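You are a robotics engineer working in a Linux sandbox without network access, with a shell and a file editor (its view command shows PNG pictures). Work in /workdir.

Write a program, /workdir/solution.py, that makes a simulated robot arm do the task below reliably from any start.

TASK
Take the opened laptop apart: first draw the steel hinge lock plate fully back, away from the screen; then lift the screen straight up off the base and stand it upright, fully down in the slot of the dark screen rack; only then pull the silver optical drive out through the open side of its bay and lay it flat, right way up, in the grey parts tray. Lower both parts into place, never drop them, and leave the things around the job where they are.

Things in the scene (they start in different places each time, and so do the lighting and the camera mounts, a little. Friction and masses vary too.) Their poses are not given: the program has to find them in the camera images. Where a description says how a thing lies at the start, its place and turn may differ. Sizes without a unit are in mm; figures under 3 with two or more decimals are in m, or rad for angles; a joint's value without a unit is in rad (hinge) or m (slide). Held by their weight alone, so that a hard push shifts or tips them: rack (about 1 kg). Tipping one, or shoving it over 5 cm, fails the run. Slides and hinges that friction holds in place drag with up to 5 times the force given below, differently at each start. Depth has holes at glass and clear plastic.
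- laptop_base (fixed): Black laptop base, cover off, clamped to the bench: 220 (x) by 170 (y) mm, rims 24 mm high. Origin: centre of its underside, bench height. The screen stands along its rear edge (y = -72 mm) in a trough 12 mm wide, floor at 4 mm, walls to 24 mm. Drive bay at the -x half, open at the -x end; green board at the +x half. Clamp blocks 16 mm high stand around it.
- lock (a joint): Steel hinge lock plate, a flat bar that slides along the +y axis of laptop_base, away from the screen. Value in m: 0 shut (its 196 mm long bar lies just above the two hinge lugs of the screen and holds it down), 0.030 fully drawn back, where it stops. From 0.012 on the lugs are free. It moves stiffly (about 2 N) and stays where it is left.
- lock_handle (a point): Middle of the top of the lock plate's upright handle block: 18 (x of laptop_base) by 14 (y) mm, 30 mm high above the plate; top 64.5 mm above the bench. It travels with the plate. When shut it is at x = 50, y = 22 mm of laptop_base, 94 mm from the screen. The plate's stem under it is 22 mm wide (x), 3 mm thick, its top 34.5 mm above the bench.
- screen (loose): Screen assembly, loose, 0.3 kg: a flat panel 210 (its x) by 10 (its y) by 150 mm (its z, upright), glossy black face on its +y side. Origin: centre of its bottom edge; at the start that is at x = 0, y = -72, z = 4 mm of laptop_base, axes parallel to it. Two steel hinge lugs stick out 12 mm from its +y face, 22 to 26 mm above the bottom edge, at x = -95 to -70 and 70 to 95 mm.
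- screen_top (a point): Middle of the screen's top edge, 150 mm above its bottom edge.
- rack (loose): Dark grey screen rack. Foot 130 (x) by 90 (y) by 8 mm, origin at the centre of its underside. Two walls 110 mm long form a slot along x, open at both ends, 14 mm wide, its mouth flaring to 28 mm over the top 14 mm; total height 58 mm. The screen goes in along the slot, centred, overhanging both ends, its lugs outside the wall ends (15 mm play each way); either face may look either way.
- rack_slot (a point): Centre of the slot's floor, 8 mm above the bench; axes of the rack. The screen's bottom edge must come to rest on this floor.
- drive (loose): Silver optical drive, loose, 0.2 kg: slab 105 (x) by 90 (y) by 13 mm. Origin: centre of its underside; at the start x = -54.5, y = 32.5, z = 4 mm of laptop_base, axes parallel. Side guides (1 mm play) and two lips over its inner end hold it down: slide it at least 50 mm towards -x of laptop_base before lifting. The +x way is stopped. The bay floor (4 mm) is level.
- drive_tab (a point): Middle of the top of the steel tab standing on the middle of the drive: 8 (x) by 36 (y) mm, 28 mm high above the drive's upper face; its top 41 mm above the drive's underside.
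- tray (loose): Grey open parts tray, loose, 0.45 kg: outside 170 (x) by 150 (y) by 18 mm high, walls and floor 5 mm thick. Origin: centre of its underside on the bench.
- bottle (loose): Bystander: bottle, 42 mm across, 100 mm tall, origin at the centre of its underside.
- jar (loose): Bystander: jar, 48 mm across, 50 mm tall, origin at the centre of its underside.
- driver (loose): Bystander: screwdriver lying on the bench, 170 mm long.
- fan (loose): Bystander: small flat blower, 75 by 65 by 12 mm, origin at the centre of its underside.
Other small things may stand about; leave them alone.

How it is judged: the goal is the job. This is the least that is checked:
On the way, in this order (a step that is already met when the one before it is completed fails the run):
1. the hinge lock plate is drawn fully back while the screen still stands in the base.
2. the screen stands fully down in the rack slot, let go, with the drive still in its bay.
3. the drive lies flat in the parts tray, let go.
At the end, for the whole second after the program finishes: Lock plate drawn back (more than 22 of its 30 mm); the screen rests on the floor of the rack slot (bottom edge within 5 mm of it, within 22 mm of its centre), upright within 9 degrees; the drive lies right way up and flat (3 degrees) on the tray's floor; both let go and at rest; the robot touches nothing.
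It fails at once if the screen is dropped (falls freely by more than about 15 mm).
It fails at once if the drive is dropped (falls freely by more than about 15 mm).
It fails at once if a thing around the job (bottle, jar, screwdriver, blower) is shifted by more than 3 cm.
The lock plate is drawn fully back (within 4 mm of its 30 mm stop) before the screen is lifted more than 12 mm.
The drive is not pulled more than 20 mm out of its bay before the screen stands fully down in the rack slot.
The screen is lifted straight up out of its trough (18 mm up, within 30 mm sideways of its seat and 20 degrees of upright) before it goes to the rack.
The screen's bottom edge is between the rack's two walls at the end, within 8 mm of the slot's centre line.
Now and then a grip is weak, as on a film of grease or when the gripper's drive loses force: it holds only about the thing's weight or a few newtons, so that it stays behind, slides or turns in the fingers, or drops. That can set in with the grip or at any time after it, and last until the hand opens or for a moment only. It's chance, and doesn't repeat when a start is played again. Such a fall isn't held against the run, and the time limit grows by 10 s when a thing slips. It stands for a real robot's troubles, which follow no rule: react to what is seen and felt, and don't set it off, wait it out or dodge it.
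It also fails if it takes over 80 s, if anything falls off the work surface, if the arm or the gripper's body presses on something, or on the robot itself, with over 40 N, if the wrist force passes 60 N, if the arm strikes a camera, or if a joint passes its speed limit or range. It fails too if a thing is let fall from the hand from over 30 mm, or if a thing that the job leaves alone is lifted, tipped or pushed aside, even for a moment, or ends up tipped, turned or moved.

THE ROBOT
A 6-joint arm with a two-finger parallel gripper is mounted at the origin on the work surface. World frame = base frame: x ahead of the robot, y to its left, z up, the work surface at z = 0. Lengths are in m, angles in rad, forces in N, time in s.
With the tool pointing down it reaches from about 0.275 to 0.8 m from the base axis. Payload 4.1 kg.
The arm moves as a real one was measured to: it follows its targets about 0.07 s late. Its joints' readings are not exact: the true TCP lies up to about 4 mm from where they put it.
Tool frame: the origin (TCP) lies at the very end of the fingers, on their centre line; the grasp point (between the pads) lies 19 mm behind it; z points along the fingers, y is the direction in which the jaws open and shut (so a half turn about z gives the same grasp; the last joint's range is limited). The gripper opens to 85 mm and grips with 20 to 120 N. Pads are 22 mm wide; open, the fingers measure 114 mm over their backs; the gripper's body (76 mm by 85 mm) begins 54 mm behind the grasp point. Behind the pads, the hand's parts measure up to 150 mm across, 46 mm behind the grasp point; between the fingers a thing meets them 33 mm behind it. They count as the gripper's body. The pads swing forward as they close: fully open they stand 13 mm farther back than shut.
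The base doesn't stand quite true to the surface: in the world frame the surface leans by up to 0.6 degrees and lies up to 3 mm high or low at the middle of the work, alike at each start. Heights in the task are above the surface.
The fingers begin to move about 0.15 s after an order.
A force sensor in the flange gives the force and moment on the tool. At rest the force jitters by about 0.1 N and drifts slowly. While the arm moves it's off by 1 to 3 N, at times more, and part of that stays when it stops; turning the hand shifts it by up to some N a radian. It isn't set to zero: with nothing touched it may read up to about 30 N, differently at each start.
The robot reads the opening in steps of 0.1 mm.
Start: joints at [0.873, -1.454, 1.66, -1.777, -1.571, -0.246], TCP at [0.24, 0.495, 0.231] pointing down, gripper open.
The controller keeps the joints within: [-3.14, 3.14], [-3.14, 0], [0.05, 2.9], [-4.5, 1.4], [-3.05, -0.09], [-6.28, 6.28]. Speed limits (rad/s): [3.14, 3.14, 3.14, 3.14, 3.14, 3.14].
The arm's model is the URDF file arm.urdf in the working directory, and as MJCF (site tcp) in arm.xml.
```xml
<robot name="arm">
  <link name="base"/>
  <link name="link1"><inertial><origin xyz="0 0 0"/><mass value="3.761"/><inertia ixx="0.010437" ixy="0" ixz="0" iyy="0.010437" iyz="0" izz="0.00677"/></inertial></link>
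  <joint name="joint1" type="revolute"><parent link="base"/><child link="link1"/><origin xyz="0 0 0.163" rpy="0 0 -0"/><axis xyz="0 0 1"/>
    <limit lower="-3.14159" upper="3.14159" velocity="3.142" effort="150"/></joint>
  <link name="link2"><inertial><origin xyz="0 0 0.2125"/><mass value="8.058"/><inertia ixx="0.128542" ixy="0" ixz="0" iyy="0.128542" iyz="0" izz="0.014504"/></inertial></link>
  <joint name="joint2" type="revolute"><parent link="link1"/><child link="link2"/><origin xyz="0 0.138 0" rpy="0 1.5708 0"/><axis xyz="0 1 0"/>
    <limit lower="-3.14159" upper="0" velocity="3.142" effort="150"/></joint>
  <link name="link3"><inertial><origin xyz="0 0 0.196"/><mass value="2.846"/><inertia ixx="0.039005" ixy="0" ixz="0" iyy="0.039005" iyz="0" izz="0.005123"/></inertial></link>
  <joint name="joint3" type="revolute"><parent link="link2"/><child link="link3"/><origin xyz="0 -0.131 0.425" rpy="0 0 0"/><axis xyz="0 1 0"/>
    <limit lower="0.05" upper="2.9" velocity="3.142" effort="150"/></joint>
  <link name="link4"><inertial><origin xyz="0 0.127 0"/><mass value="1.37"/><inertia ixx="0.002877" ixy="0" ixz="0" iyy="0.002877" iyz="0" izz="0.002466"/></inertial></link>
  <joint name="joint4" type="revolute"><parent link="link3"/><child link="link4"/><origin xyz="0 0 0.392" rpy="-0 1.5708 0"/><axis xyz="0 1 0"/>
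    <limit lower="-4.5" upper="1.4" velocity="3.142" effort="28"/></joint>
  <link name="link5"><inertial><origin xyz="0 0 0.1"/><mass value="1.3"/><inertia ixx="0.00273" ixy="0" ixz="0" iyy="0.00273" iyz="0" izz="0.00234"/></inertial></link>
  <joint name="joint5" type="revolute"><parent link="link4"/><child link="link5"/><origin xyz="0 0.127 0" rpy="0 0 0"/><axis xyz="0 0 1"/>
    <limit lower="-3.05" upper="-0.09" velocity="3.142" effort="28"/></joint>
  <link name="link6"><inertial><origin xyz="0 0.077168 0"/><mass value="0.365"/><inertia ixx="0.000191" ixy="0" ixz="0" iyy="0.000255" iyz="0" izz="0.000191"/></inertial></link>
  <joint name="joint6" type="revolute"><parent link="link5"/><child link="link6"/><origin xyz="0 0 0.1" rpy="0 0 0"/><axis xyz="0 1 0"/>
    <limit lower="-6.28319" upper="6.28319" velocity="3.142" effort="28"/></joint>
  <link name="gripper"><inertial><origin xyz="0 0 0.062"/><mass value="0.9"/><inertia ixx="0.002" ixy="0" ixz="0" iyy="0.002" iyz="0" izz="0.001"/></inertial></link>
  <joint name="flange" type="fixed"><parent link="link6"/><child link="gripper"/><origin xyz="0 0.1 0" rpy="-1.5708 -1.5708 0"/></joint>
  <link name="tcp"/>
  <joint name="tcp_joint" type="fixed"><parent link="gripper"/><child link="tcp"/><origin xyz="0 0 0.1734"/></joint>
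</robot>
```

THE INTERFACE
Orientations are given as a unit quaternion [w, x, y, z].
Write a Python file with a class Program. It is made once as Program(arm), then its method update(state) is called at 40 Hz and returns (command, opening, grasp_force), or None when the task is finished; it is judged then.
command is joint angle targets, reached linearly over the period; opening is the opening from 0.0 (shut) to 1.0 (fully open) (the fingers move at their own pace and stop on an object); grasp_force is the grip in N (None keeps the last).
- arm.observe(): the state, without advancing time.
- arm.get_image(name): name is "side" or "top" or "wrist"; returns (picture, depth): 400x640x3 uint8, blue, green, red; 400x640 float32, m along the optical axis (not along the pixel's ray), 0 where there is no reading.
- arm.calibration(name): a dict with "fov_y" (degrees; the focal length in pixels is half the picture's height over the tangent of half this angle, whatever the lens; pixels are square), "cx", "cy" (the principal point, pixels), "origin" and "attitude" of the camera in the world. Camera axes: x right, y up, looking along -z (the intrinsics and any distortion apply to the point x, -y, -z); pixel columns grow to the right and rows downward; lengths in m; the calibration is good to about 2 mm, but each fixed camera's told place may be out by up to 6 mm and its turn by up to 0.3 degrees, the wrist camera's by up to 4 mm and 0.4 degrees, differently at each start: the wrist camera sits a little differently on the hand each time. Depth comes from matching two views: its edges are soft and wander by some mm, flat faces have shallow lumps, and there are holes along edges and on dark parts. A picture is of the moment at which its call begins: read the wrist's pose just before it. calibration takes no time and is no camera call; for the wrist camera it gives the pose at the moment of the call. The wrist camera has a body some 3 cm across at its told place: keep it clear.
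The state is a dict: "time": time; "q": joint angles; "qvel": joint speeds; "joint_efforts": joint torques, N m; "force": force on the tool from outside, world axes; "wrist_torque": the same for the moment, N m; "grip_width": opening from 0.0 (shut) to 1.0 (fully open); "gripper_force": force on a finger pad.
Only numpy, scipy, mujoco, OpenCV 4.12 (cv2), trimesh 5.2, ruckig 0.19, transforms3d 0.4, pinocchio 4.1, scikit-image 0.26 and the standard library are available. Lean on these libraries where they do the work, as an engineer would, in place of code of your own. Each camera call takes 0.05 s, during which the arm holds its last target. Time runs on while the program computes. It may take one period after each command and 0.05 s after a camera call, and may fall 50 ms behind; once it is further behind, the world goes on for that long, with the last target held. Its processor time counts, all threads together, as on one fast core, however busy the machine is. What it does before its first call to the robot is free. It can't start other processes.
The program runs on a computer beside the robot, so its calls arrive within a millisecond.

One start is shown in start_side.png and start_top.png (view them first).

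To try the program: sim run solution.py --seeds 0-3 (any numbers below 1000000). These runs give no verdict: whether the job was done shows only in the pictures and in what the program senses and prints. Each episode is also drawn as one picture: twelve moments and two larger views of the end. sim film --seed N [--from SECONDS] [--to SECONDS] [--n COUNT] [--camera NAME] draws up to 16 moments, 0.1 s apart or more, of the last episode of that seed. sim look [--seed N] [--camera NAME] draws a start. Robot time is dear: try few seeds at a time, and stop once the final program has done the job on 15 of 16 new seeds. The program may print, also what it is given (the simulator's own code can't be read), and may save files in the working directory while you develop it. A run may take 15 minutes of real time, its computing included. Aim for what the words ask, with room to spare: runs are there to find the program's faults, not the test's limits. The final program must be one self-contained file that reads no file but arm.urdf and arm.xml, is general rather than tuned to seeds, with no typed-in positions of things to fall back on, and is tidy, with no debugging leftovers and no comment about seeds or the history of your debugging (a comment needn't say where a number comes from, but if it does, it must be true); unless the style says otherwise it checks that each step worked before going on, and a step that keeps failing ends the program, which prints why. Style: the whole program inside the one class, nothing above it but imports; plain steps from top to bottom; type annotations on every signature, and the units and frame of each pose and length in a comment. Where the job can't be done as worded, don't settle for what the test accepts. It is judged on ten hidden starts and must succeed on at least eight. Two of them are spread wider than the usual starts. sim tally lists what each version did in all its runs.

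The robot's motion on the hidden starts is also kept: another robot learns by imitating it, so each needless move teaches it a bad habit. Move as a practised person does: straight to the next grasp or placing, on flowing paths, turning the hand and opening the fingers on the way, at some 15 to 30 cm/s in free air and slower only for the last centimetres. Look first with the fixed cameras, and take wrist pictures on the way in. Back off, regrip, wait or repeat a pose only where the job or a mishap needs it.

View /workdir/start_side.png

View /workdir/start_top.png

```bash
cd /workdir; ls -la; cat arm.xml; sim --help; nproc; python --version
```

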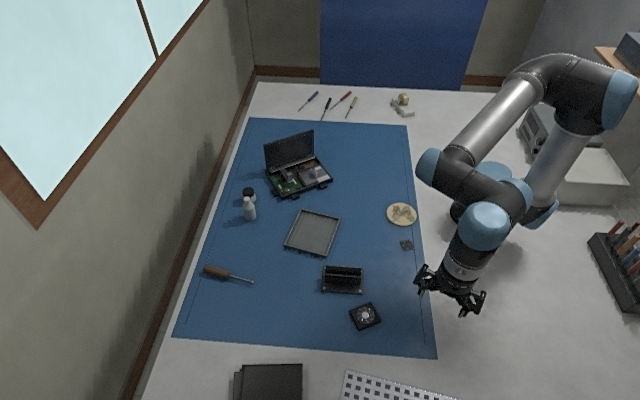

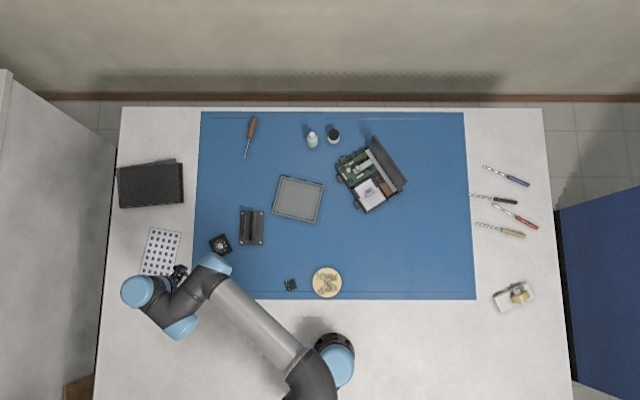

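```text
total 656
drwxr-xr-x  3 agent agent   4096 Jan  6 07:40 .
drwxr-xr-x 23 root  root    4096 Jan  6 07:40 ..
-rw-r--r--  1 agent agent   2853 Jan  1  1970 arm.urdf
-rw-r--r--  1 agent agent   1908 Jan  1  1970 arm.xml
drwxr-xr-x  2 agent agent   4096 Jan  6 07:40 pics
-rw-r--r--  1 agent agent 341754 Jan  1  1970 start_side.png
-rw-r--r--  1 agent agent 305107 Jan  1  1970 start_top.png
<mujoco model="arm">
  <compiler angle="radian" eulerseq="XYZ"/>
  <worldbody>
    <body name="link1" pos="0 0 0.163" euler="0 0 -0">
      <joint name="joint1" axis="0 0 1" range="-3.14159 3.14159" armature="2.92"/>
      <inertial pos="0 0 0" mass="3.761" fullinertia="0.010437 0.010437 0.00677 0 0 0"/>
      <body name="link2" pos="0 0.138 0" euler="0 1.5708 0">
        <joint name="joint2" axis="0 1 0" range="-3.14159 0" armature="2.92"/>
        <inertial pos="0 0 0.2125" mass="8.058" fullinertia="0.128542 0.128542 0.014504 0 0 0"/>
        <body name="link3" pos="0 -0.131 0.425" euler="0 0 0">
          <joint name="joint3" axis="0 1 0" range="0.05 2.9" armature="2.59"/>
          <inertial pos="0 0 0.196" mass="2.846" fullinertia="0.039005 0.039005 0.005123 0 0 0"/>
          <body name="link4" pos="0 0 0.392" euler="-0 1.5708 0">
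            <joint name="joint4" axis="0 1 0" range="-4.5 1.4" armature="0.302"/>
            <inertial pos="0 0.127 0" mass="1.37" fullinertia="0.002877 0.002877 0.002466 0 0 0"/>
            <body name="link5" pos="0 0.127 0" euler="0 0 0">
              <joint name="joint5" axis="0 0 1" range="-3.05 -0.09" armature="0.297"/>
              <inertial pos="0 0 0.1" mass="1.3" fullinertia="0.00273 0.00273 0.00234 0 0 0"/>
              <body name="link6" pos="0 0 0.1" euler="0 0 0">
                <joint name="joint6" axis="0 1 0" range="-6.28319 6.28319" armature="0.292"/>
                <inertial pos="0 0.077168 0" mass="0.365" fullinertia="0.000191 0.000255 0.000191 0 0 0"/>
                <body name="gripper" pos="0 0.1 0" euler="-1.5708 -1.5708 0">
                  <inertial pos="0 0 0.062" mass="0.9" diaginertia="0.002 0.002 0.001"/>
                  <site name="tcp" pos="0 0 0.1734"/>
                </body>
              </body>
            </body>
          </body>
        </body>
      </body>
    </body>
  </worldbody>
</mujoco>usage: sim [-h] {run,look,film,tally} ...

positional arguments:
  {run,look,film,tally}

options:
  -h, --help            show this help message and exit
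4
Python 3.13.15
```

```bash
cd /workdir; sim run --help; sim look --help; sim film --help; sim tally; ls pics; for s in 0 1 2 3 4 5 6 7; do sim look --seed $s --camera top; done; ls pics
```

```text
usage: sim run [-h] [--seeds SEEDS] [--film] program

positional arguments:
  program

options:
  -h, --help     show this help message and exit
  --seeds SEEDS
  --film
usage: sim look [-h] [--seed SEED] [--camera CAMERA]

options:
  -h, --help       show this help message and exit
  --seed SEED
  --camera CAMERA
usage: sim film [-h] [--seed SEED] [--from START] [--to STOP] [--n N]
                [--camera CAMERA]

options:
  -h, --help       show this help message and exit
  --seed SEED
  --from START
  --to STOP
  --n N
  --camera CAMERA
no runs yet
picture: /workdir/pics/look_1.png
picture: /workdir/pics/look_2.png
picture: /workdir/pics/look_3.png
picture: /workdir/pics/look_4.png
picture: /workdir/pics/look_5.png
picture: /workdir/pics/look_6.png
picture: /workdir/pics/look_7.png
picture: /workdir/pics/look_8.png
look_1.png
look_2.png
look_3.png
look_4.png
look_5.png
look_6.png
look_7.png
look_8.png
```

```bash
cd /workdir; python -c "
import cv2,numpy as np
im=[cv2.imread(f'pics/look_{i}.png') for i in range(1,9)]
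print(im[0].shape)
im=[cv2.resize(i[70:340,140:520],None,fx=1.35,fy=1.35) for i in im]+[None]
im[8]=im[0]*0
cv2.imwrite('m.png',np.vstack([np.hstack(im[i:i+3]) for i in (0,3,6)]))"
```

View /workdir/m.png

```text
(400, 640, 3)
```

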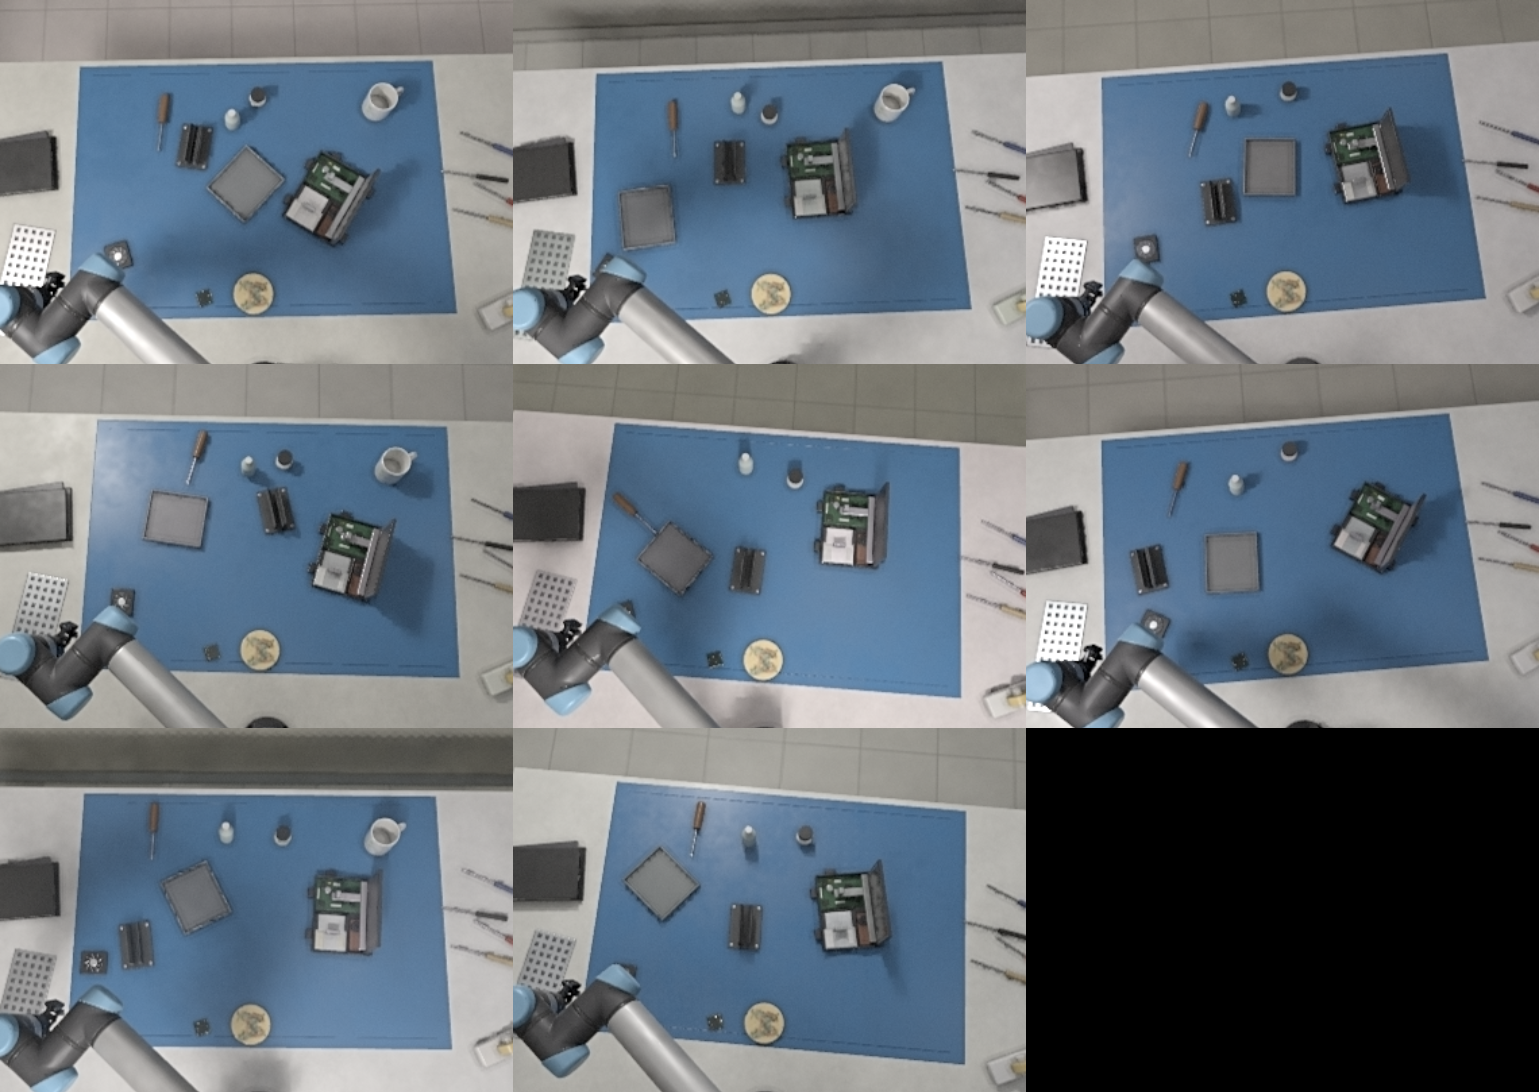

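```bash
cd /workdir; mkdir -p dev data; cat > dev/grab.py <<'E'
import numpy as np, pickle, time, os
class Program:
    def __init__(s, arm):
        s.arm=arm
    def update(s, st):
        d={'st':st}
        for n in ('top','side','wrist'):
            c=s.arm.calibration(n); d[n]=(c,)+tuple(s.arm.get_image(n))
        k=len([f for f in os.listdir('/workdir/data') if f.startswith('g_')])
        fn='/workdir/data/g_%d.pkl'%int(abs(d['top'][0]['origin'][0]*1e7)%1e6)
        pickle.dump(d,open(fn,'wb'))
        print(fn,st,[d[n][0] for n in ('top','side','wrist')])
        return None
E
time sim run dev/grab.py --seeds 0-3; ls data
```

```text
seed 0: ran (1.45 s)
  peaks (forces smoothed over 0.04 s; joint_speed as a share of its limit): {'wrist_N': 0.02, 'joint_speed': 0.0}
  printed:
    /workdir/data/g_542164.pkl {'time': 0.0, 'q': array([ 0.872892, -1.4535  ,  1.66002 , -1.777296, -1.5708  , -0.246132]), 'qvel': array([ 0.00130195, -0.00056702, -0.00268133, -0.00077995, -0.00173058,
           -0.00035011]), 'joint_efforts': array([-5.48329167e-02, -2.76656714e+01, -2.26938610e+01, -2.54524470e+00,
           -3.12529569e-03,  8.17847339e-03]), 'force': array([  7.9224216 ,  14.67177471, -24.53981031]), 'wrist_torque': array([ 0.34391242, -0.44743278, -0.155475  ]), 'gripper_force': 0.0, 'grip_width': 1.0004918032786885} [{'fov_y': 51.9141725830795, 'cx': 319.31788124367796, 'cy': 200.89001862681152, 'origin': array([0.25421644, 0.06201008, 1.56087867]), 'attitude': array([-0.6959003 , -0.07163787,  0.07621216,  0.71048046])}, {'fov_y': 56.54216227933834, 'cx': 318.37519548116734, 'cy': 196.18361400365612, 'origin': array([0.47529055, 0.91312925, 1.01495984]), 'attitude': array([-0.05911312, -0.01363537,  0.37284169,  0.92590971])}, {'fov_y': 69.44397595832692, 'cx': 318.046333490536, 'cy': 198.35648942396935, 'origin': array([0.28252854, 0.55427126, 0.37509105]), 'attitude': array([ 0.96436517, -0.14054423,  0.03221413, -0.22183187])}]
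seed 1: ran (1.45 s)
  peaks (forces smoothed over 0.04 s; joint_speed as a share of its limit): {'wrist_N': 0.02, 'joint_speed': 0.0}
  printed:
    /workdir/data/g_358943.pkl {'time': 0.0, 'q': array([ 0.872904, -1.453488,  1.660008, -1.777308, -1.5708  , -0.246096]), 'qvel': array([-0.00041356,  0.0006423 , -0.00231544,  0.00014928,  0.00304315,
            0.00181447]), 'joint_efforts': array([-5.04060925e-02, -2.76924404e+01, -2.26837575e+01, -2.54221308e+00,
            1.94328152e-02,  1.90229820e-02]), 'force': array([  2.03150454, -14.38282366,  -6.33860083]), 'wrist_torque': array([-0.14214472,  0.06767614, -0.18419494]), 'gripper_force': 0.0, 'grip_width': 1.0004918032786885} [{'fov_y': 51.9141725830795, 'cx': 319.31788124367796, 'cy': 200.89001862681152, 'origin': array([0.23589436, 0.07240442, 1.58258518]), 'attitude': array([-0.69028188, -0.07496344,  0.07635191,  0.71558493])}, {'fov_y': 56.54216227933834, 'cx': 318.37519548116734, 'cy': 196.18361400365612, 'origin': array([0.4745507 , 0.927897  , 1.03036101]), 'attitude': array([-0.03758515, -0.0208936 ,  0.37021568,  0.92794998])}, {'fov_y': 69.44397595832692, 'cx': 318.046333490536, 'cy': 198.35648942396935, 'origin': array([0.2825326 , 0.55426887, 0.37509384]), 'attitude': array([ 0.96436517, -0.14054423,  0.03221413, -0.22183187])}]
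seed 2: ran (1.45 s)
  peaks (forces smoothed over 0.04 s; joint_speed as a share of its limit): {'wrist_N': 0.02, 'joint_speed': 0.0}
  printed:
    /workdir/data/g_471839.pkl {'time': 0.0, 'q': array([ 0.872916, -1.453488,  1.660008, -1.777296, -1.570812, -0.246084]), 'qvel': array([-0.00072292, -0.00090657,  0.00138054,  0.0011476 ,  0.00184111,
           -0.00217423]), 'joint_efforts': array([-5.47595817e-02, -2.77104348e+01, -2.26946588e+01, -2.54565166e+00,
           -1.27297217e-03, -1.46919055e-02]), 'force': array([ -0.59730195,  -5.15533904, -21.16473299]), 'wrist_torque': array([ 0.21236076,  0.27203037, -0.07088009]), 'gripper_force': 0.0, 'grip_width': 1.0004918032786885} [{'fov_y': 51.9141725830795, 'cx': 319.31788124367796, 'cy': 200.89001862681152, 'origin': array([0.24718396, 0.08892297, 1.58931969]), 'attitude': array([-0.6749681 , -0.06884667,  0.08138092,  0.73010639])}, {'fov_y': 56.54216227933834, 'cx': 318.37519548116734, 'cy': 196.18361400365612, 'origin': array([0.47167914, 0.93111533, 1.05255131]), 'attitude': array([-0.05871779, -0.01980351,  0.37004259,  0.9269458 ])}, {'fov_y': 69.44397595832692, 'cx': 318.046333490536, 'cy': 198.35648942396935, 'origin': array([0.28253892, 0.55426445, 0.3750981 ]), 'attitude': array([ 0.96436517, -0.14054423,  0.03221413, -0.22183187])}]
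seed 3: ran (1.45 s)
  peaks (forces smoothed over 0.04 s; joint_speed as a share of its limit): {'wrist_N': 0.02, 'joint_speed': 0.0}
  printed:
    /workdir/data/g_612608.pkl {'time': 0.0, 'q': array([ 0.872904, -1.4535  ,  1.659996, -1.777296, -1.570776, -0.246096]), 'qvel': array([-1.13146566e-03,  1.44448608e-03,  7.44689857e-05,  1.64142274e-03,
           -1.52147668e-04, -1.59166176e-03]), 'joint_efforts': array([-7.18453217e-02, -2.77406672e+01, -2.26992578e+01, -2.52274929e+00,
            8.36012008e-03, -2.91456190e-03]), 'force': array([7.04549169, 0.24725087, 1.1962289 ]), 'wrist_torque': array([ 0.00339673, -0.09512081, -0.03850114]), 'gripper_force': 0.0, 'grip_width': 1.0004918032786885} [{'fov_y': 51.9141725830795, 'cx': 319.31788124367796, 'cy': 200.89001862681152, 'origin': array([0.26126087, 0.07291589, 1.58806433]), 'attitude': array([ 0.71214021,  0.06603908, -0.06702142, -0.69570345])}, {'fov_y': 56.54216227933834, 'cx': 318.37519548116734, 'cy': 196.18361400365612, 'origin': array([0.45483918, 0.93698782, 1.01556963]), 'attitude': array([-0.0548431 , -0.01719352,  0.38566107,  0.92084861])}, {'fov_y': 69.44397595832692, 'cx': 318.046333490536, 'cy': 198.35648942396935, 'origin': array([0.28253102, 0.55426799, 0.37509268]), 'attitude': array([ 0.96436517, -0.14054423,  0.03221413, -0.22183187])}]
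4 run
g_358943.pkl
g_471839.pkl
g_542164.pkl
g_612608.pkl

real	0m3.498s
user	0m0.026s
sys	0m0.005s
```

```bash
cd /workdir; cat > dev/util.py <<'E'
import numpy as np, cv2, pickle, mujoco
from scipy.spatial.transform import Rotation as Rot
def cloud(c,depth):
    f=200/np.tan(np.radians(c['fov_y'])/2)
    v,u=np.mgrid[:400,:640]
    p=np.stack([(u-c['cx'])/f*depth,-(v-c['cy'])/f*depth,-depth],-1)
    R=Rot.from_quat(c['attitude'],scalar_first=True).as_matrix()
    return p@R.T+c['origin']
def hm(z,ok,lo=-.01,hi=.07):
    im=cv2.applyColorMap(np.clip((z-lo)/(hi-lo)*255,0,255).astype(np.uint8),cv2.COLORMAP_TURBO); im[~ok]=0; return im
m=mujoco.MjModel.from_xml_path('/workdir/arm.xml'); dd=mujoco.MjData(m)
def fk(q):
    dd.qpos[:]=q; mujoco.mj_kinematics(m,dd); return dd.site_xpos[0].copy(),dd.site_xmat[0].reshape(3,3).copy()
E
cat > dev/v1.py <<'E'
from util import *
d=pickle.load(open('../data/g_542164.pkl','rb'))
rows=[]
for n in ('top','side','wrist'):
    c,im,dep=d[n]; P=cloud(c,dep)
    h=hm(P[...,2],dep>0)
    if n=='top': im,h=[cv2.resize(x[90:290,160:480],None,fx=2,fy=2,interpolation=0) for x in (im,h)]
    if n=='side': im,h=[cv2.resize(x[110:310,150:470],None,fx=2,fy=2,interpolation=0) for x in (im,h)]
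    rows.append(np.hstack([im,h]))
cv2.imwrite('../m.png',np.vstack(rows))
p,R=fk(d['st']['q']);c=d['wrist'][0]
print(p,R); print(R.T@(c['origin']-p)); print(R.T@Rot.from_quat(c['attitude'],scalar_first=True).as_matrix())
E
cd dev; python v1.py
```

View /workdir/m.png

```text
[0.24010216 0.49479576 0.23129373] [[ 4.36557432e-01  8.99676391e-01 -1.16641018e-05]
 [ 8.99676391e-01 -4.36557432e-01 -2.51669648e-05]
 [-2.77341744e-05  4.92908546e-07 -1.00000000e+00]]
[ 0.07202627  0.01220561 -0.14379931]
[[-3.90690215e-04  9.58426976e-01  2.85337658e-01]
 [ 9.99999899e-01  4.37652818e-04 -1.00821223e-04]
 [-2.21508610e-04  2.85337590e-01 -9.58427050e-01]]
```

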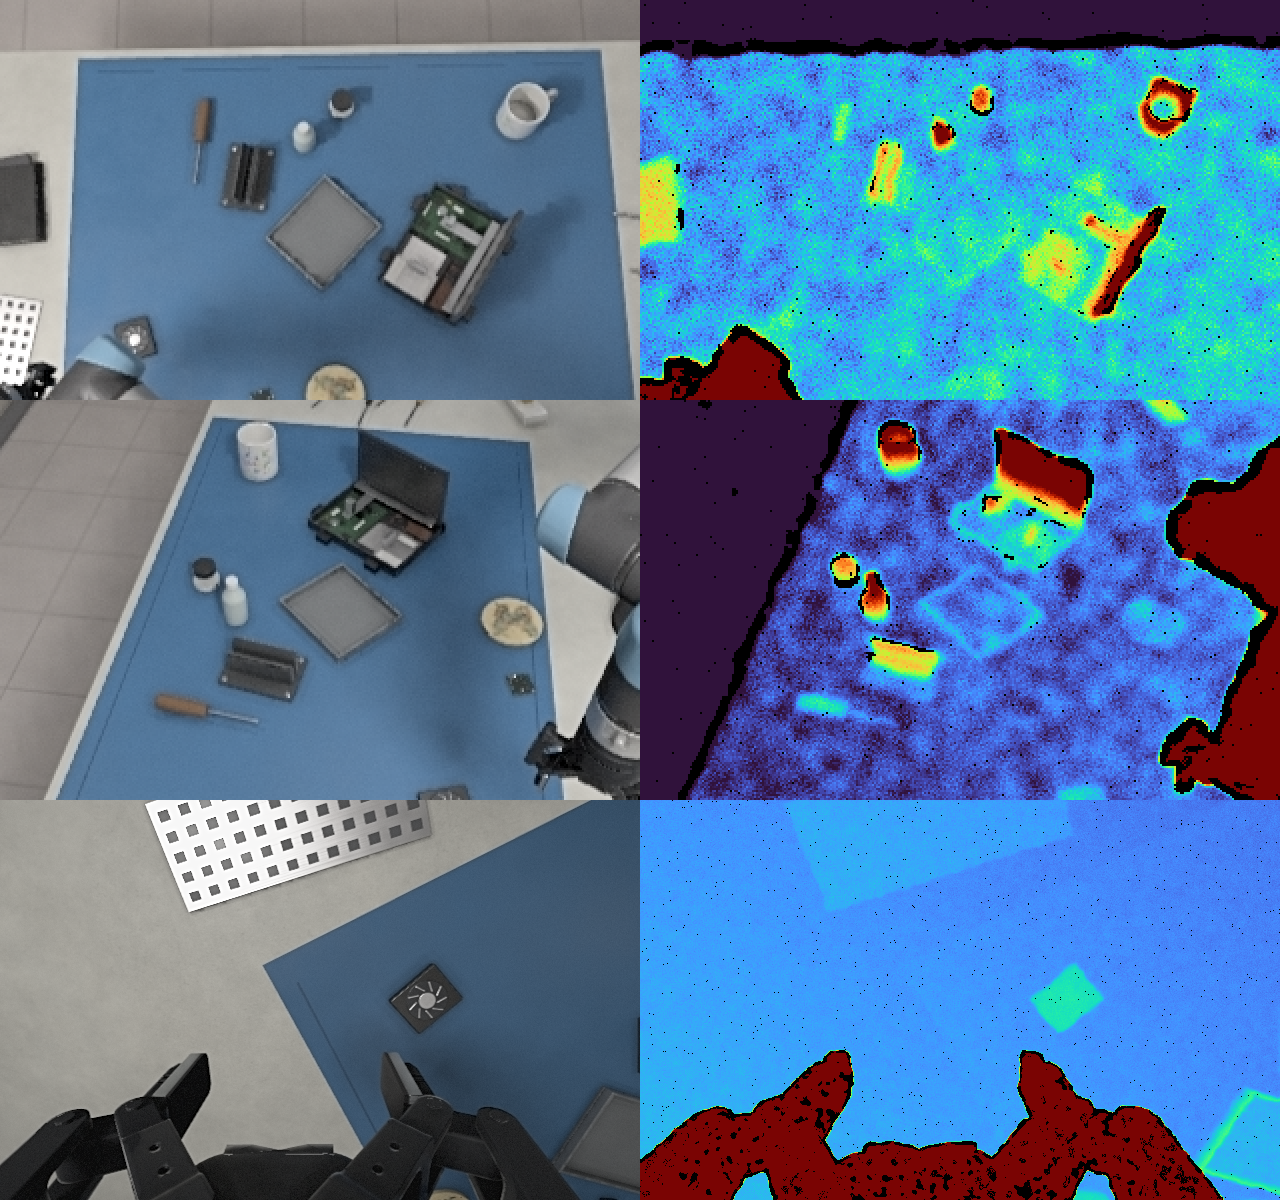

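```bash
cd /workdir/dev; cat > v2.py <<'E'
from util import *
import glob,time
CELL=.005; X0,Y0,NX,NY=.1,-.7,170,280
def maps(d):
    acc=np.zeros((NX*NY,5)); top=np.zeros(NX*NY)
    for n in ('top','side'):
        c,im,dep=d[n]; P=cloud(c,dep)[dep>0]; col=im[dep>0].astype(float)
        r=np.hypot(P[:,0],P[:,1]); i=np.floor((P[:,0]-X0)/CELL).astype(int); j=np.floor((P[:,1]-Y0)/CELL).astype(int)
        k=(i>=0)&(i<NX)&(j>=0)&(j<NY)&(P[:,2]>-.03)&(P[:,2]<.18)
        P,col,r,i,j=P[k],col[k],r[k],i[k],j[k]
        A=np.c_[P[:,:2],np.ones(len(P))]; w=np.abs(P[:,2])<.025
        for tol in(.012,.008):
            co=np.linalg.lstsq(A[w],P[w,2],rcond=None)[0]; h=P[:,2]-A@co; w=np.abs(h)<tol
        print(n,co)
        ch=col/(col.sum(1,keepdims=True)+1)
        mid=w&(r>.3)&(r<.8)&(P[:,0]>np.abs(P[:,1]))
        ref=np.median(ch[mid],0); 
        fg=np.linalg.norm(ch-ref,axis=1)/np.linalg.norm(ref-1/3)
        br=col.sum(1)/np.median(col[mid].sum(1))
        idx=i*NY+j
        for a,v in enumerate((np.ones(len(P)),h,np.clip(fg,0,1),br)): acc[:,a]+=np.bincount(idx,v,NX*NY)
        np.maximum.at(top,idx,h)
    acc=acc.reshape(NX,NY,5); n=acc[...,0]
    return [acc[...,a]/np.maximum(n,1) for a in(1,2,3)]+[top.reshape(NX,NY),n>0]
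rows=[]
for f in sorted(glob.glob('../data/g_*.pkl')):
    d=pickle.load(open(f,'rb')); t=time.time(); h,fg,br,top,ok=maps(d); print(f,time.time()-t)
    rows.append(np.hstack([x[::-1,::-1] for x in (hm(top,ok,0,.16),hm(fg,ok,0,1),hm(br,ok,0,2))]))
cv2.imwrite('../m.png',cv2.resize(np.vstack(rows),None,fx=1.8,fy=1.8,interpolation=0))
E
python v2.py
```

View /workdir/m.png

```text
top [-0.00490356 -0.0019593  -0.00471688]
side [-0.00705936 -0.00754539  0.00323777]
../data/g_358943.pkl 0.09058165550231934
top [-0.00046565 -0.00549967  0.00771203]
side [ 0.00061637 -0.00469318 -0.00173958]
../data/g_471839.pkl 0.06445598602294922
top [-0.00426053 -0.0043167   0.01199606]
side [-0.00773532 -0.00382648  0.00295165]
../data/g_542164.pkl 0.06110668182373047
top [-0.00341546 -0.00901337  0.00763563]
side [-0.0023376  -0.01183341  0.00382202]
../data/g_612608.pkl 0.05887484550476074
```

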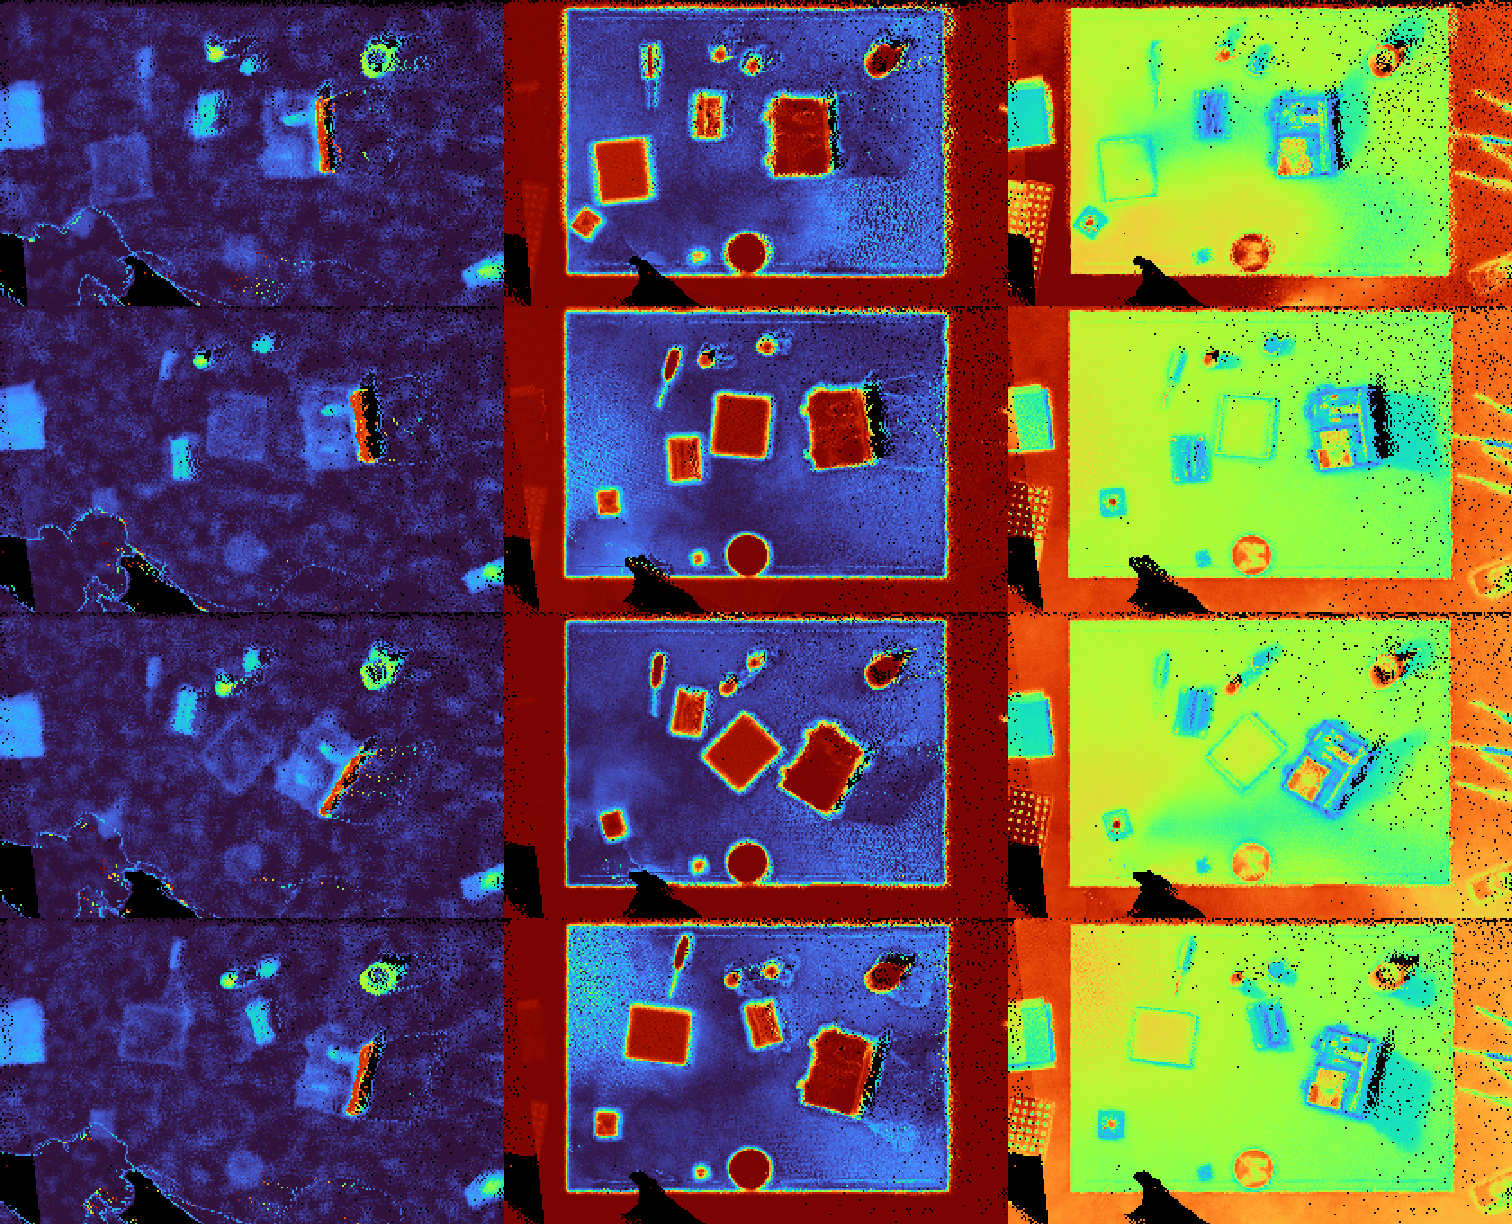

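```bash
cd /workdir/dev; cat > coarse.py <<'E'
import numpy as np, cv2
from scipy.spatial.transform import Rotation as Rot
def cloud(c,depth):
    f=200/np.tan(np.radians(c['fov_y'])/2)
    v,u=np.mgrid[:400,:640]
    p=np.stack([(u-c['cx'])/f*depth,-(v-c['cy'])/f*depth,-depth],-1)
    R=Rot.from_quat(c['attitude'],scalar_first=True).as_matrix()
    return p@R.T+c['origin']
CELL=.007; X0,Y0,NX,NY=.0,-.8,135,230
def maps(d):
    acc=np.zeros((NX*NY,2)); top=np.zeros(NX*NY)
    for n in ('top','side'):
        c,im,dep=d[n]; P=cloud(c,dep)[dep>0]; col=im[dep>0].astype(float)
        r=np.hypot(P[:,0],P[:,1]); i=np.floor((P[:,0]-X0)/CELL).astype(int); j=np.floor((P[:,1]-Y0)/CELL).astype(int)
        k=(i>=0)&(i<NX)&(j>=0)&(j<NY)&(P[:,2]>-.03)&(P[:,2]<.18)
        P,col,r,i,j=P[k],col[k],r[k],i[k],j[k]
        A=np.c_[P[:,:2],np.ones(len(P))]; w=np.abs(P[:,2])<.025
        for tol in(.012,.008):
            co=np.linalg.lstsq(A[w],P[w,2],rcond=None)[0]; h=P[:,2]-A@co; w=np.abs(h)<tol
        ch=col/(col.sum(1,keepdims=True)+1)
        mid=w&(r>.3)&(r<.8)&(P[:,0]>np.abs(P[:,1]))
        ref=np.median(ch[mid],0); 
        fg=np.linalg.norm(ch-ref,axis=1)/np.linalg.norm(ref-1/3)
        idx=i*NY+j
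        for a,v in enumerate((np.ones(len(P)),np.clip(2*fg-.6,0,1))): acc[:,a]+=np.bincount(idx,v,NX*NY)
        np.maximum.at(top,idx,h)
    acc=acc.reshape(NX,NY,2); n=acc[...,0]
    return acc[...,1]/np.maximum(n,1),top.reshape(NX,NY),n>0
M={'laptop':np.array([[-110,110,-85,85,0,18],[-105,105,-79,-65,0,150],[-98,98,-66,-46,0,34],[41,59,15,29,0,64]])/1e3,
 'rack':np.array([[-65,65,-45,45,0,8],[-55,55,-18,18,0,52]])/1e3,
 'tray':np.array([[-85,85,-75,75,0,8]])/1e3}
def match(fg,h,ok,B,yaws):
    n=int((np.hypot(B[0,1],B[0,3])+.02)/CELL); gx,gy=np.mgrid[-n:n+1,-n:n+1]*CELL
    hs=np.minimum(h,.1)/.05
    ims=[np.float32(ok*x) for x in (fg**2+hs**2,fg,hs,1)]
    ims[0]+=np.float32(~ok)*.25
    best=(9,)
    for a in yaws:
        x=np.cos(a)*gx+np.sin(a)*gy; y=-np.sin(a)*gx+np.cos(a)*gy
        T=np.zeros_like(x)
        for b in B: T=np.maximum(T,b[5]*((x>b[0])&(x<b[1])&(y>b[2])&(y<b[3])))
        F=T>0; T=np.minimum(T,.1)/.05
        W=(np.abs(x)<B[0,1]+.018)&(np.abs(y)<B[0,3]+.018); W=W/W.sum()
        c=sum(cv2.filter2D(i,-1,np.float32(k)) for i,k in zip(ims,(W,-2*W*F,-2*W*T,W*(F+T*T))))
        i,j=np.unravel_index(c.argmin(),c.shape)
        if c[i,j]<best[0]: best=(c[i,j],X0+(i+.5)*CELL,Y0+(j+.5)*CELL,a)
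    return best
def coarse(d):
    fg,h,ok=maps(d); out={}
    for k,span in(('laptop',np.pi),('rack',np.pi/2),('tray',np.pi/2)):
        out[k]=match(fg,h,ok,M[k],np.arange(-span,span,np.pi/24))
    return out
if __name__=='__main__':
    import glob,pickle,time
    for f in sorted(glob.glob('../data/g_*.pkl')):
        d=pickle.load(open(f,'rb')); t=time.process_time(); o=coarse(d); print(f,time.process_time()-t,{k:np.round(v,3) for k,v in o.items()})
E
python coarse.py
cat coarse.py | sed '/^if __name__/,$d' > probe.py; cat >> probe.py <<'E'
import mujoco,pickle
class Program:
    def __init__(s,arm):
        s.arm=arm; s.m=mujoco.MjModel.from_xml_path('arm.xml'); s.d=mujoco.MjData(s.m); s.g=s.run(); s.op=1.; s.log=[]
    def ik(s,p):
        c,n=np.cos(p[3]),np.sin(p[3]); R=np.array([[c,n,0],[n,-c,0],[0,0,-1]]); J=np.zeros((6,6))
        for _ in range(4):
            s.d.qpos[:]=s.q; mujoco.mj_kinematics(s.m,s.d); mujoco.mj_comPos(s.m,s.d); mujoco.mj_jacSite(s.m,s.d,J[:3],J[3:],0)
            e=np.r_[p[:3]-s.d.site_xpos[0],Rot.from_matrix(R@s.d.site_xmat[0].reshape(3,3).T).as_rotvec()]
            s.q=s.q+np.linalg.solve(J,e)
    def update(s,st):
        s.st=st; s.log.append(st)
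        try: next(s.g)
        except StopIteration: return None
        s.ik(s.p); st['cmd']=s.p.copy(); return s.q,s.op,40
    def go(s,p,T,shots=()):
        p0=s.p.copy(); t0=s.st['time']; shots=list(shots)
        while True:
            u=min(1,(s.st['time']+.025-t0)/T)
            if shots and u>shots[0]:
                shots.pop(0); s.shot(); u=min(1,(s.arm.observe()['time']+.025-t0)/T)
            s.p=p0+(np.array(p)-p0)*(10*u**3-15*u**4+6*u**5); yield
            if u>=1: break
        if shots:
            for _ in range(8): yield
            s.shot()
    def shot(s):
        st=s.arm.observe(); c=s.arm.calibration('wrist'); s.D['w'].append((c,)+tuple(s.arm.get_image('wrist'))+(st,))
    def run(s):
        s.q=s.st['q'].copy(); d=s.D={'w':[]}
        for n in('top','side'): d[n]=(s.arm.calibration(n),)+tuple(s.arm.get_image(n))
        s.shot()
        o=d['o']=coarse(d); print(o)
        s.d.qpos[:]=s.q; mujoco.mj_kinematics(s.m,s.d); R=s.d.site_xmat[0]; s.p=np.r_[s.d.site_xpos[0],np.arctan2(R[3],R[0])]
        yield
        def at(k,x,y,z,a=0):
            _,X,Y,A=o[k]; return [X+np.cos(A)*x-np.sin(A)*y,Y+np.sin(A)*x+np.cos(A)*y,z,A+a]
        yield from s.go(at('rack',0,0,.2),2.5,[2])
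        yield from s.go(at('rack',-.02,0,.11),1,[2])
        yield from s.go(at('rack',0,0,.2),.8)
        yield from s.go(at('laptop',0,.06,.21),2.5,[.5,2])
        yield from s.go(at('laptop',.05,.03,.12),1,[.5,2])
        yield from s.go(at('laptop',0,-.072,.21) if 0 else at('laptop',.0,.03,.21),.8)
        yield from s.go(at('laptop',0,-.072,.20),.8,[2])
        yield from s.go(at('laptop',-.054,.035,.21,np.pi/2),1.5)
        yield from s.go(at('laptop',-.054,.035,.11,np.pi/2),1,[2])
        s.op=.4
        for _ in range(30): yield
        s.shot()
        d['log']=s.log
        pickle.dump(d,open('/workdir/data/p_%d.pkl'%int(abs(d['top'][0]['origin'][0]*1e7)%1e6),'wb'))
E
cd ..; time sim run dev/probe.py --seeds 4-5; ls data
```

```text
../data/g_358943.pkl 1.1008405140000002 {'laptop': array([ 0.272,  0.004,  0.302, -0.785]), 'rack': array([ 0.219,  0.626,  0.134, -0.131]), 'tray': array([0.055, 0.48 , 0.365, 0.131])}
../data/g_471839.pkl 0.9445750830000001 {'laptop': array([0.254, 0.018, 0.302, 0.785]), 'rack': array([0.122, 0.528, 0.198, 0.131]), 'tray': array([ 0.043,  0.62 ,  0.043, -0.131])}
../data/g_542164.pkl 0.9127593910000003 {'laptop': array([ 0.246,  0.018,  0.288, -0.785]), 'rack': array([ 0.146,  0.668,  0.184, -0.131]), 'tray': array([ 0.052,  0.564,  0.043, -0.785])}
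../data/g_612608.pkl 0.9581615380000001 {'laptop': array([ 0.267,  0.522, -0.237, -0.262]), 'rack': array([ 0.145,  0.654, -0.02 ,  0.262]), 'tray': array([0.045, 0.626, 0.274, 1.44 ])}
seed 4: ran (16.33 s, 0.91 s of it while the program computed)
  peaks (forces smoothed over 0.04 s; joint_speed as a share of its limit): {'wrist_N': 10.84, 'joint_speed': 0.62}
  printed:
    {'laptop': (np.float32(0.25536633), np.float64(0.0175), np.float64(0.3165), np.float64(-0.7853981633974509)), 'rack': (np.float32(0.229024), np.float64(0.5005000000000001), np.float64(0.08550000000000002), np.float64(-0.1308996938995739)), 'tray': (np.float32(0.05853069), np.float64(0.5215), np.float64(0.3025), np.float64(0.9162978572970246))}
seed 5: ran (16.33 s, 0.88 s of it while the program computed)
  peaks (forces smoothed over 0.04 s; joint_speed as a share of its limit): {'wrist_N': 9.93, 'joint_speed': 0.59}
  printed:
    {'laptop': (np.float32(0.25271285), np.float64(0.0175), np.float64(0.26049999999999995), np.float64(-0.7853981633974509)), 'rack': (np.float32(0.11871165), np.float64(0.5215), np.float64(0.4005000000000001), np.float64(0.13089969389957568)), 'tray': (np.float32(0.039232194), np.float64(0.5215), np.float64(0.16249999999999998), np.float64(8.881784197001252e-16))}
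seed 4 drawn, picture: /workdir/pics/film_6_4.png
seed 5 drawn, picture: /workdir/pics/film_6_5.png
2 run
g_358943.pkl
g_471839.pkl
g_542164.pkl
g_612608.pkl
p_384461.pkl
p_476294.pkl

real	0m16.699s
user	0m0.021s
sys	0m0.010s
```

```bash
cd /workdir/dev; python - <<'E'
import re
for f in('coarse.py','probe.py'):
    s=open(f).read()
    s=s.replace("        i,j=np.unravel","        c[FAR]=9\n        i,j=np.unravel")
    s=s.replace("def match(","_r=np.hypot(*(np.mgrid[:NX,:NY]*CELL+np.array([X0,Y0])[:,None,None])); FAR=(_r<.28)|(_r>.85)\ndef match(")
    s=s.replace("[-110,110,-85,85,0,18],[-105,105,-79,-65,0,150]","[-110,110,-85,85,0,18],[-105,105,-82,-62,0,150]")
    s=s.replace("g_*.pkl","[gp]_*.pkl")
    open(f,'w').write(s)
E
python coarse.py
```

```text
../data/g_358943.pkl 1.069777491 {'laptop': array([ 0.268,  0.57 , -0.125, -0.   ]), 'rack': array([ 0.219,  0.626,  0.134, -0.131]), 'tray': array([0.055, 0.48 , 0.365, 0.131])}
../data/g_471839.pkl 0.9553543170000001 {'laptop': array([0.253, 0.018, 0.302, 0.785]), 'rack': array([0.122, 0.528, 0.198, 0.131]), 'tray': array([ 0.043,  0.62 ,  0.043, -0.131])}
../data/g_542164.pkl 0.9340039199999999 {'laptop': array([ 0.246,  0.018,  0.288, -0.785]), 'rack': array([ 0.146,  0.668,  0.184, -0.131]), 'tray': array([ 0.052,  0.564,  0.043, -0.785])}
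../data/g_612608.pkl 0.9403308319999995 {'laptop': array([ 0.231,  0.522, -0.237, -0.262]), 'rack': array([ 0.145,  0.654, -0.02 ,  0.262]), 'tray': array([0.045, 0.626, 0.274, 1.44 ])}
../data/p_384461.pkl 0.9386251909999999 {'laptop': array([ 0.219,  0.648, -0.202, -0.   ]), 'rack': array([ 0.229,  0.501,  0.086, -0.131]), 'tray': array([0.059, 0.522, 0.302, 0.916])}
../data/p_476294.pkl 0.9618136479999997 {'laptop': array([0.264, 0.024, 0.295, 0.785]), 'rack': array([0.119, 0.522, 0.401, 0.131]), 'tray': array([0.039, 0.522, 0.162, 0.   ])}
```

```bash
cd /workdir/dev; python - <<'E'
for f in('coarse.py','probe.py'):
    s=open(f).read()
    s=s.replace("np.float32(~ok)*.25","np.float32(~ok)*.7").replace("np.minimum(h,.1)/.05","np.minimum(h,.08)/.06").replace("np.minimum(T,.1)/.05","np.minimum(T,.08)/.06")
    s=s.replace("    best=(9,)\n","    best=(9,);C=[]\n").replace("        c[FAR]=9\n","        c[FAR]=9;C.append(c)\n")
    s=s.replace("    return best\n","    C=np.array(C); k,i,j=np.unravel_index(C.argmin(),C.shape); flip=C[(k+len(C)//2)%len(C),max(0,i-6):i+7,max(0,j-6):j+7].min(); C[:,max(0,i-8):i+9,max(0,j-8):j+9]=9\n    if __name__=='__main__': return best+(C.min(),flip)\n    return best\n")
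    open(f,'w').write(s)
E
python coarse.py
```

```text
../data/g_358943.pkl 1.090507977 {'laptop': array([ 0.165,  0.57 , -0.125, -0.   ,  0.332,  0.355]), 'rack': array([ 0.189,  0.626,  0.134, -0.131,  0.261,  0.403]), 'tray': array([0.051, 0.48 , 0.365, 0.131, 0.229, 0.122])}
../data/g_471839.pkl 0.898248156 {'laptop': array([ 0.182,  0.612, -0.23 ,  0.131,  0.332,  0.363]), 'rack': array([0.104, 0.528, 0.198, 0.131, 0.285, 0.368]), 'tray': array([ 0.038,  0.62 ,  0.043, -0.131,  0.226,  0.118])}
../data/g_542164.pkl 0.9303414060000001 {'laptop': array([ 0.177,  0.514, -0.188, -0.524,  0.331,  0.35 ]), 'rack': array([ 0.125,  0.668,  0.184, -0.131,  0.274,  0.382]), 'tray': array([ 0.047,  0.564,  0.043, -0.785,  0.227,  0.145])}
../data/g_612608.pkl 0.9306899579999999 {'laptop': array([ 0.165,  0.522, -0.23 , -0.262,  0.315,  0.351]), 'rack': array([ 0.124,  0.654, -0.02 ,  0.262,  0.306,  0.398]), 'tray': array([0.04 , 0.626, 0.274, 1.44 , 0.227, 0.139])}
../data/p_384461.pkl 0.944410414 {'laptop': array([ 0.164,  0.648, -0.202, -0.   ,  0.335,  0.351]), 'rack': array([ 0.207,  0.501,  0.086, -0.131,  0.286,  0.416]), 'tray': array([0.054, 0.522, 0.302, 0.916, 0.227, 0.126])}
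../data/p_476294.pkl 0.9464713339999999 {'laptop': array([ 0.175,  0.592, -0.258, -0.654,  0.329,  0.368]), 'rack': array([0.1  , 0.522, 0.401, 0.131, 0.277, 0.386]), 'tray': array([0.036, 0.522, 0.162, 0.   , 0.229, 0.145])}
```

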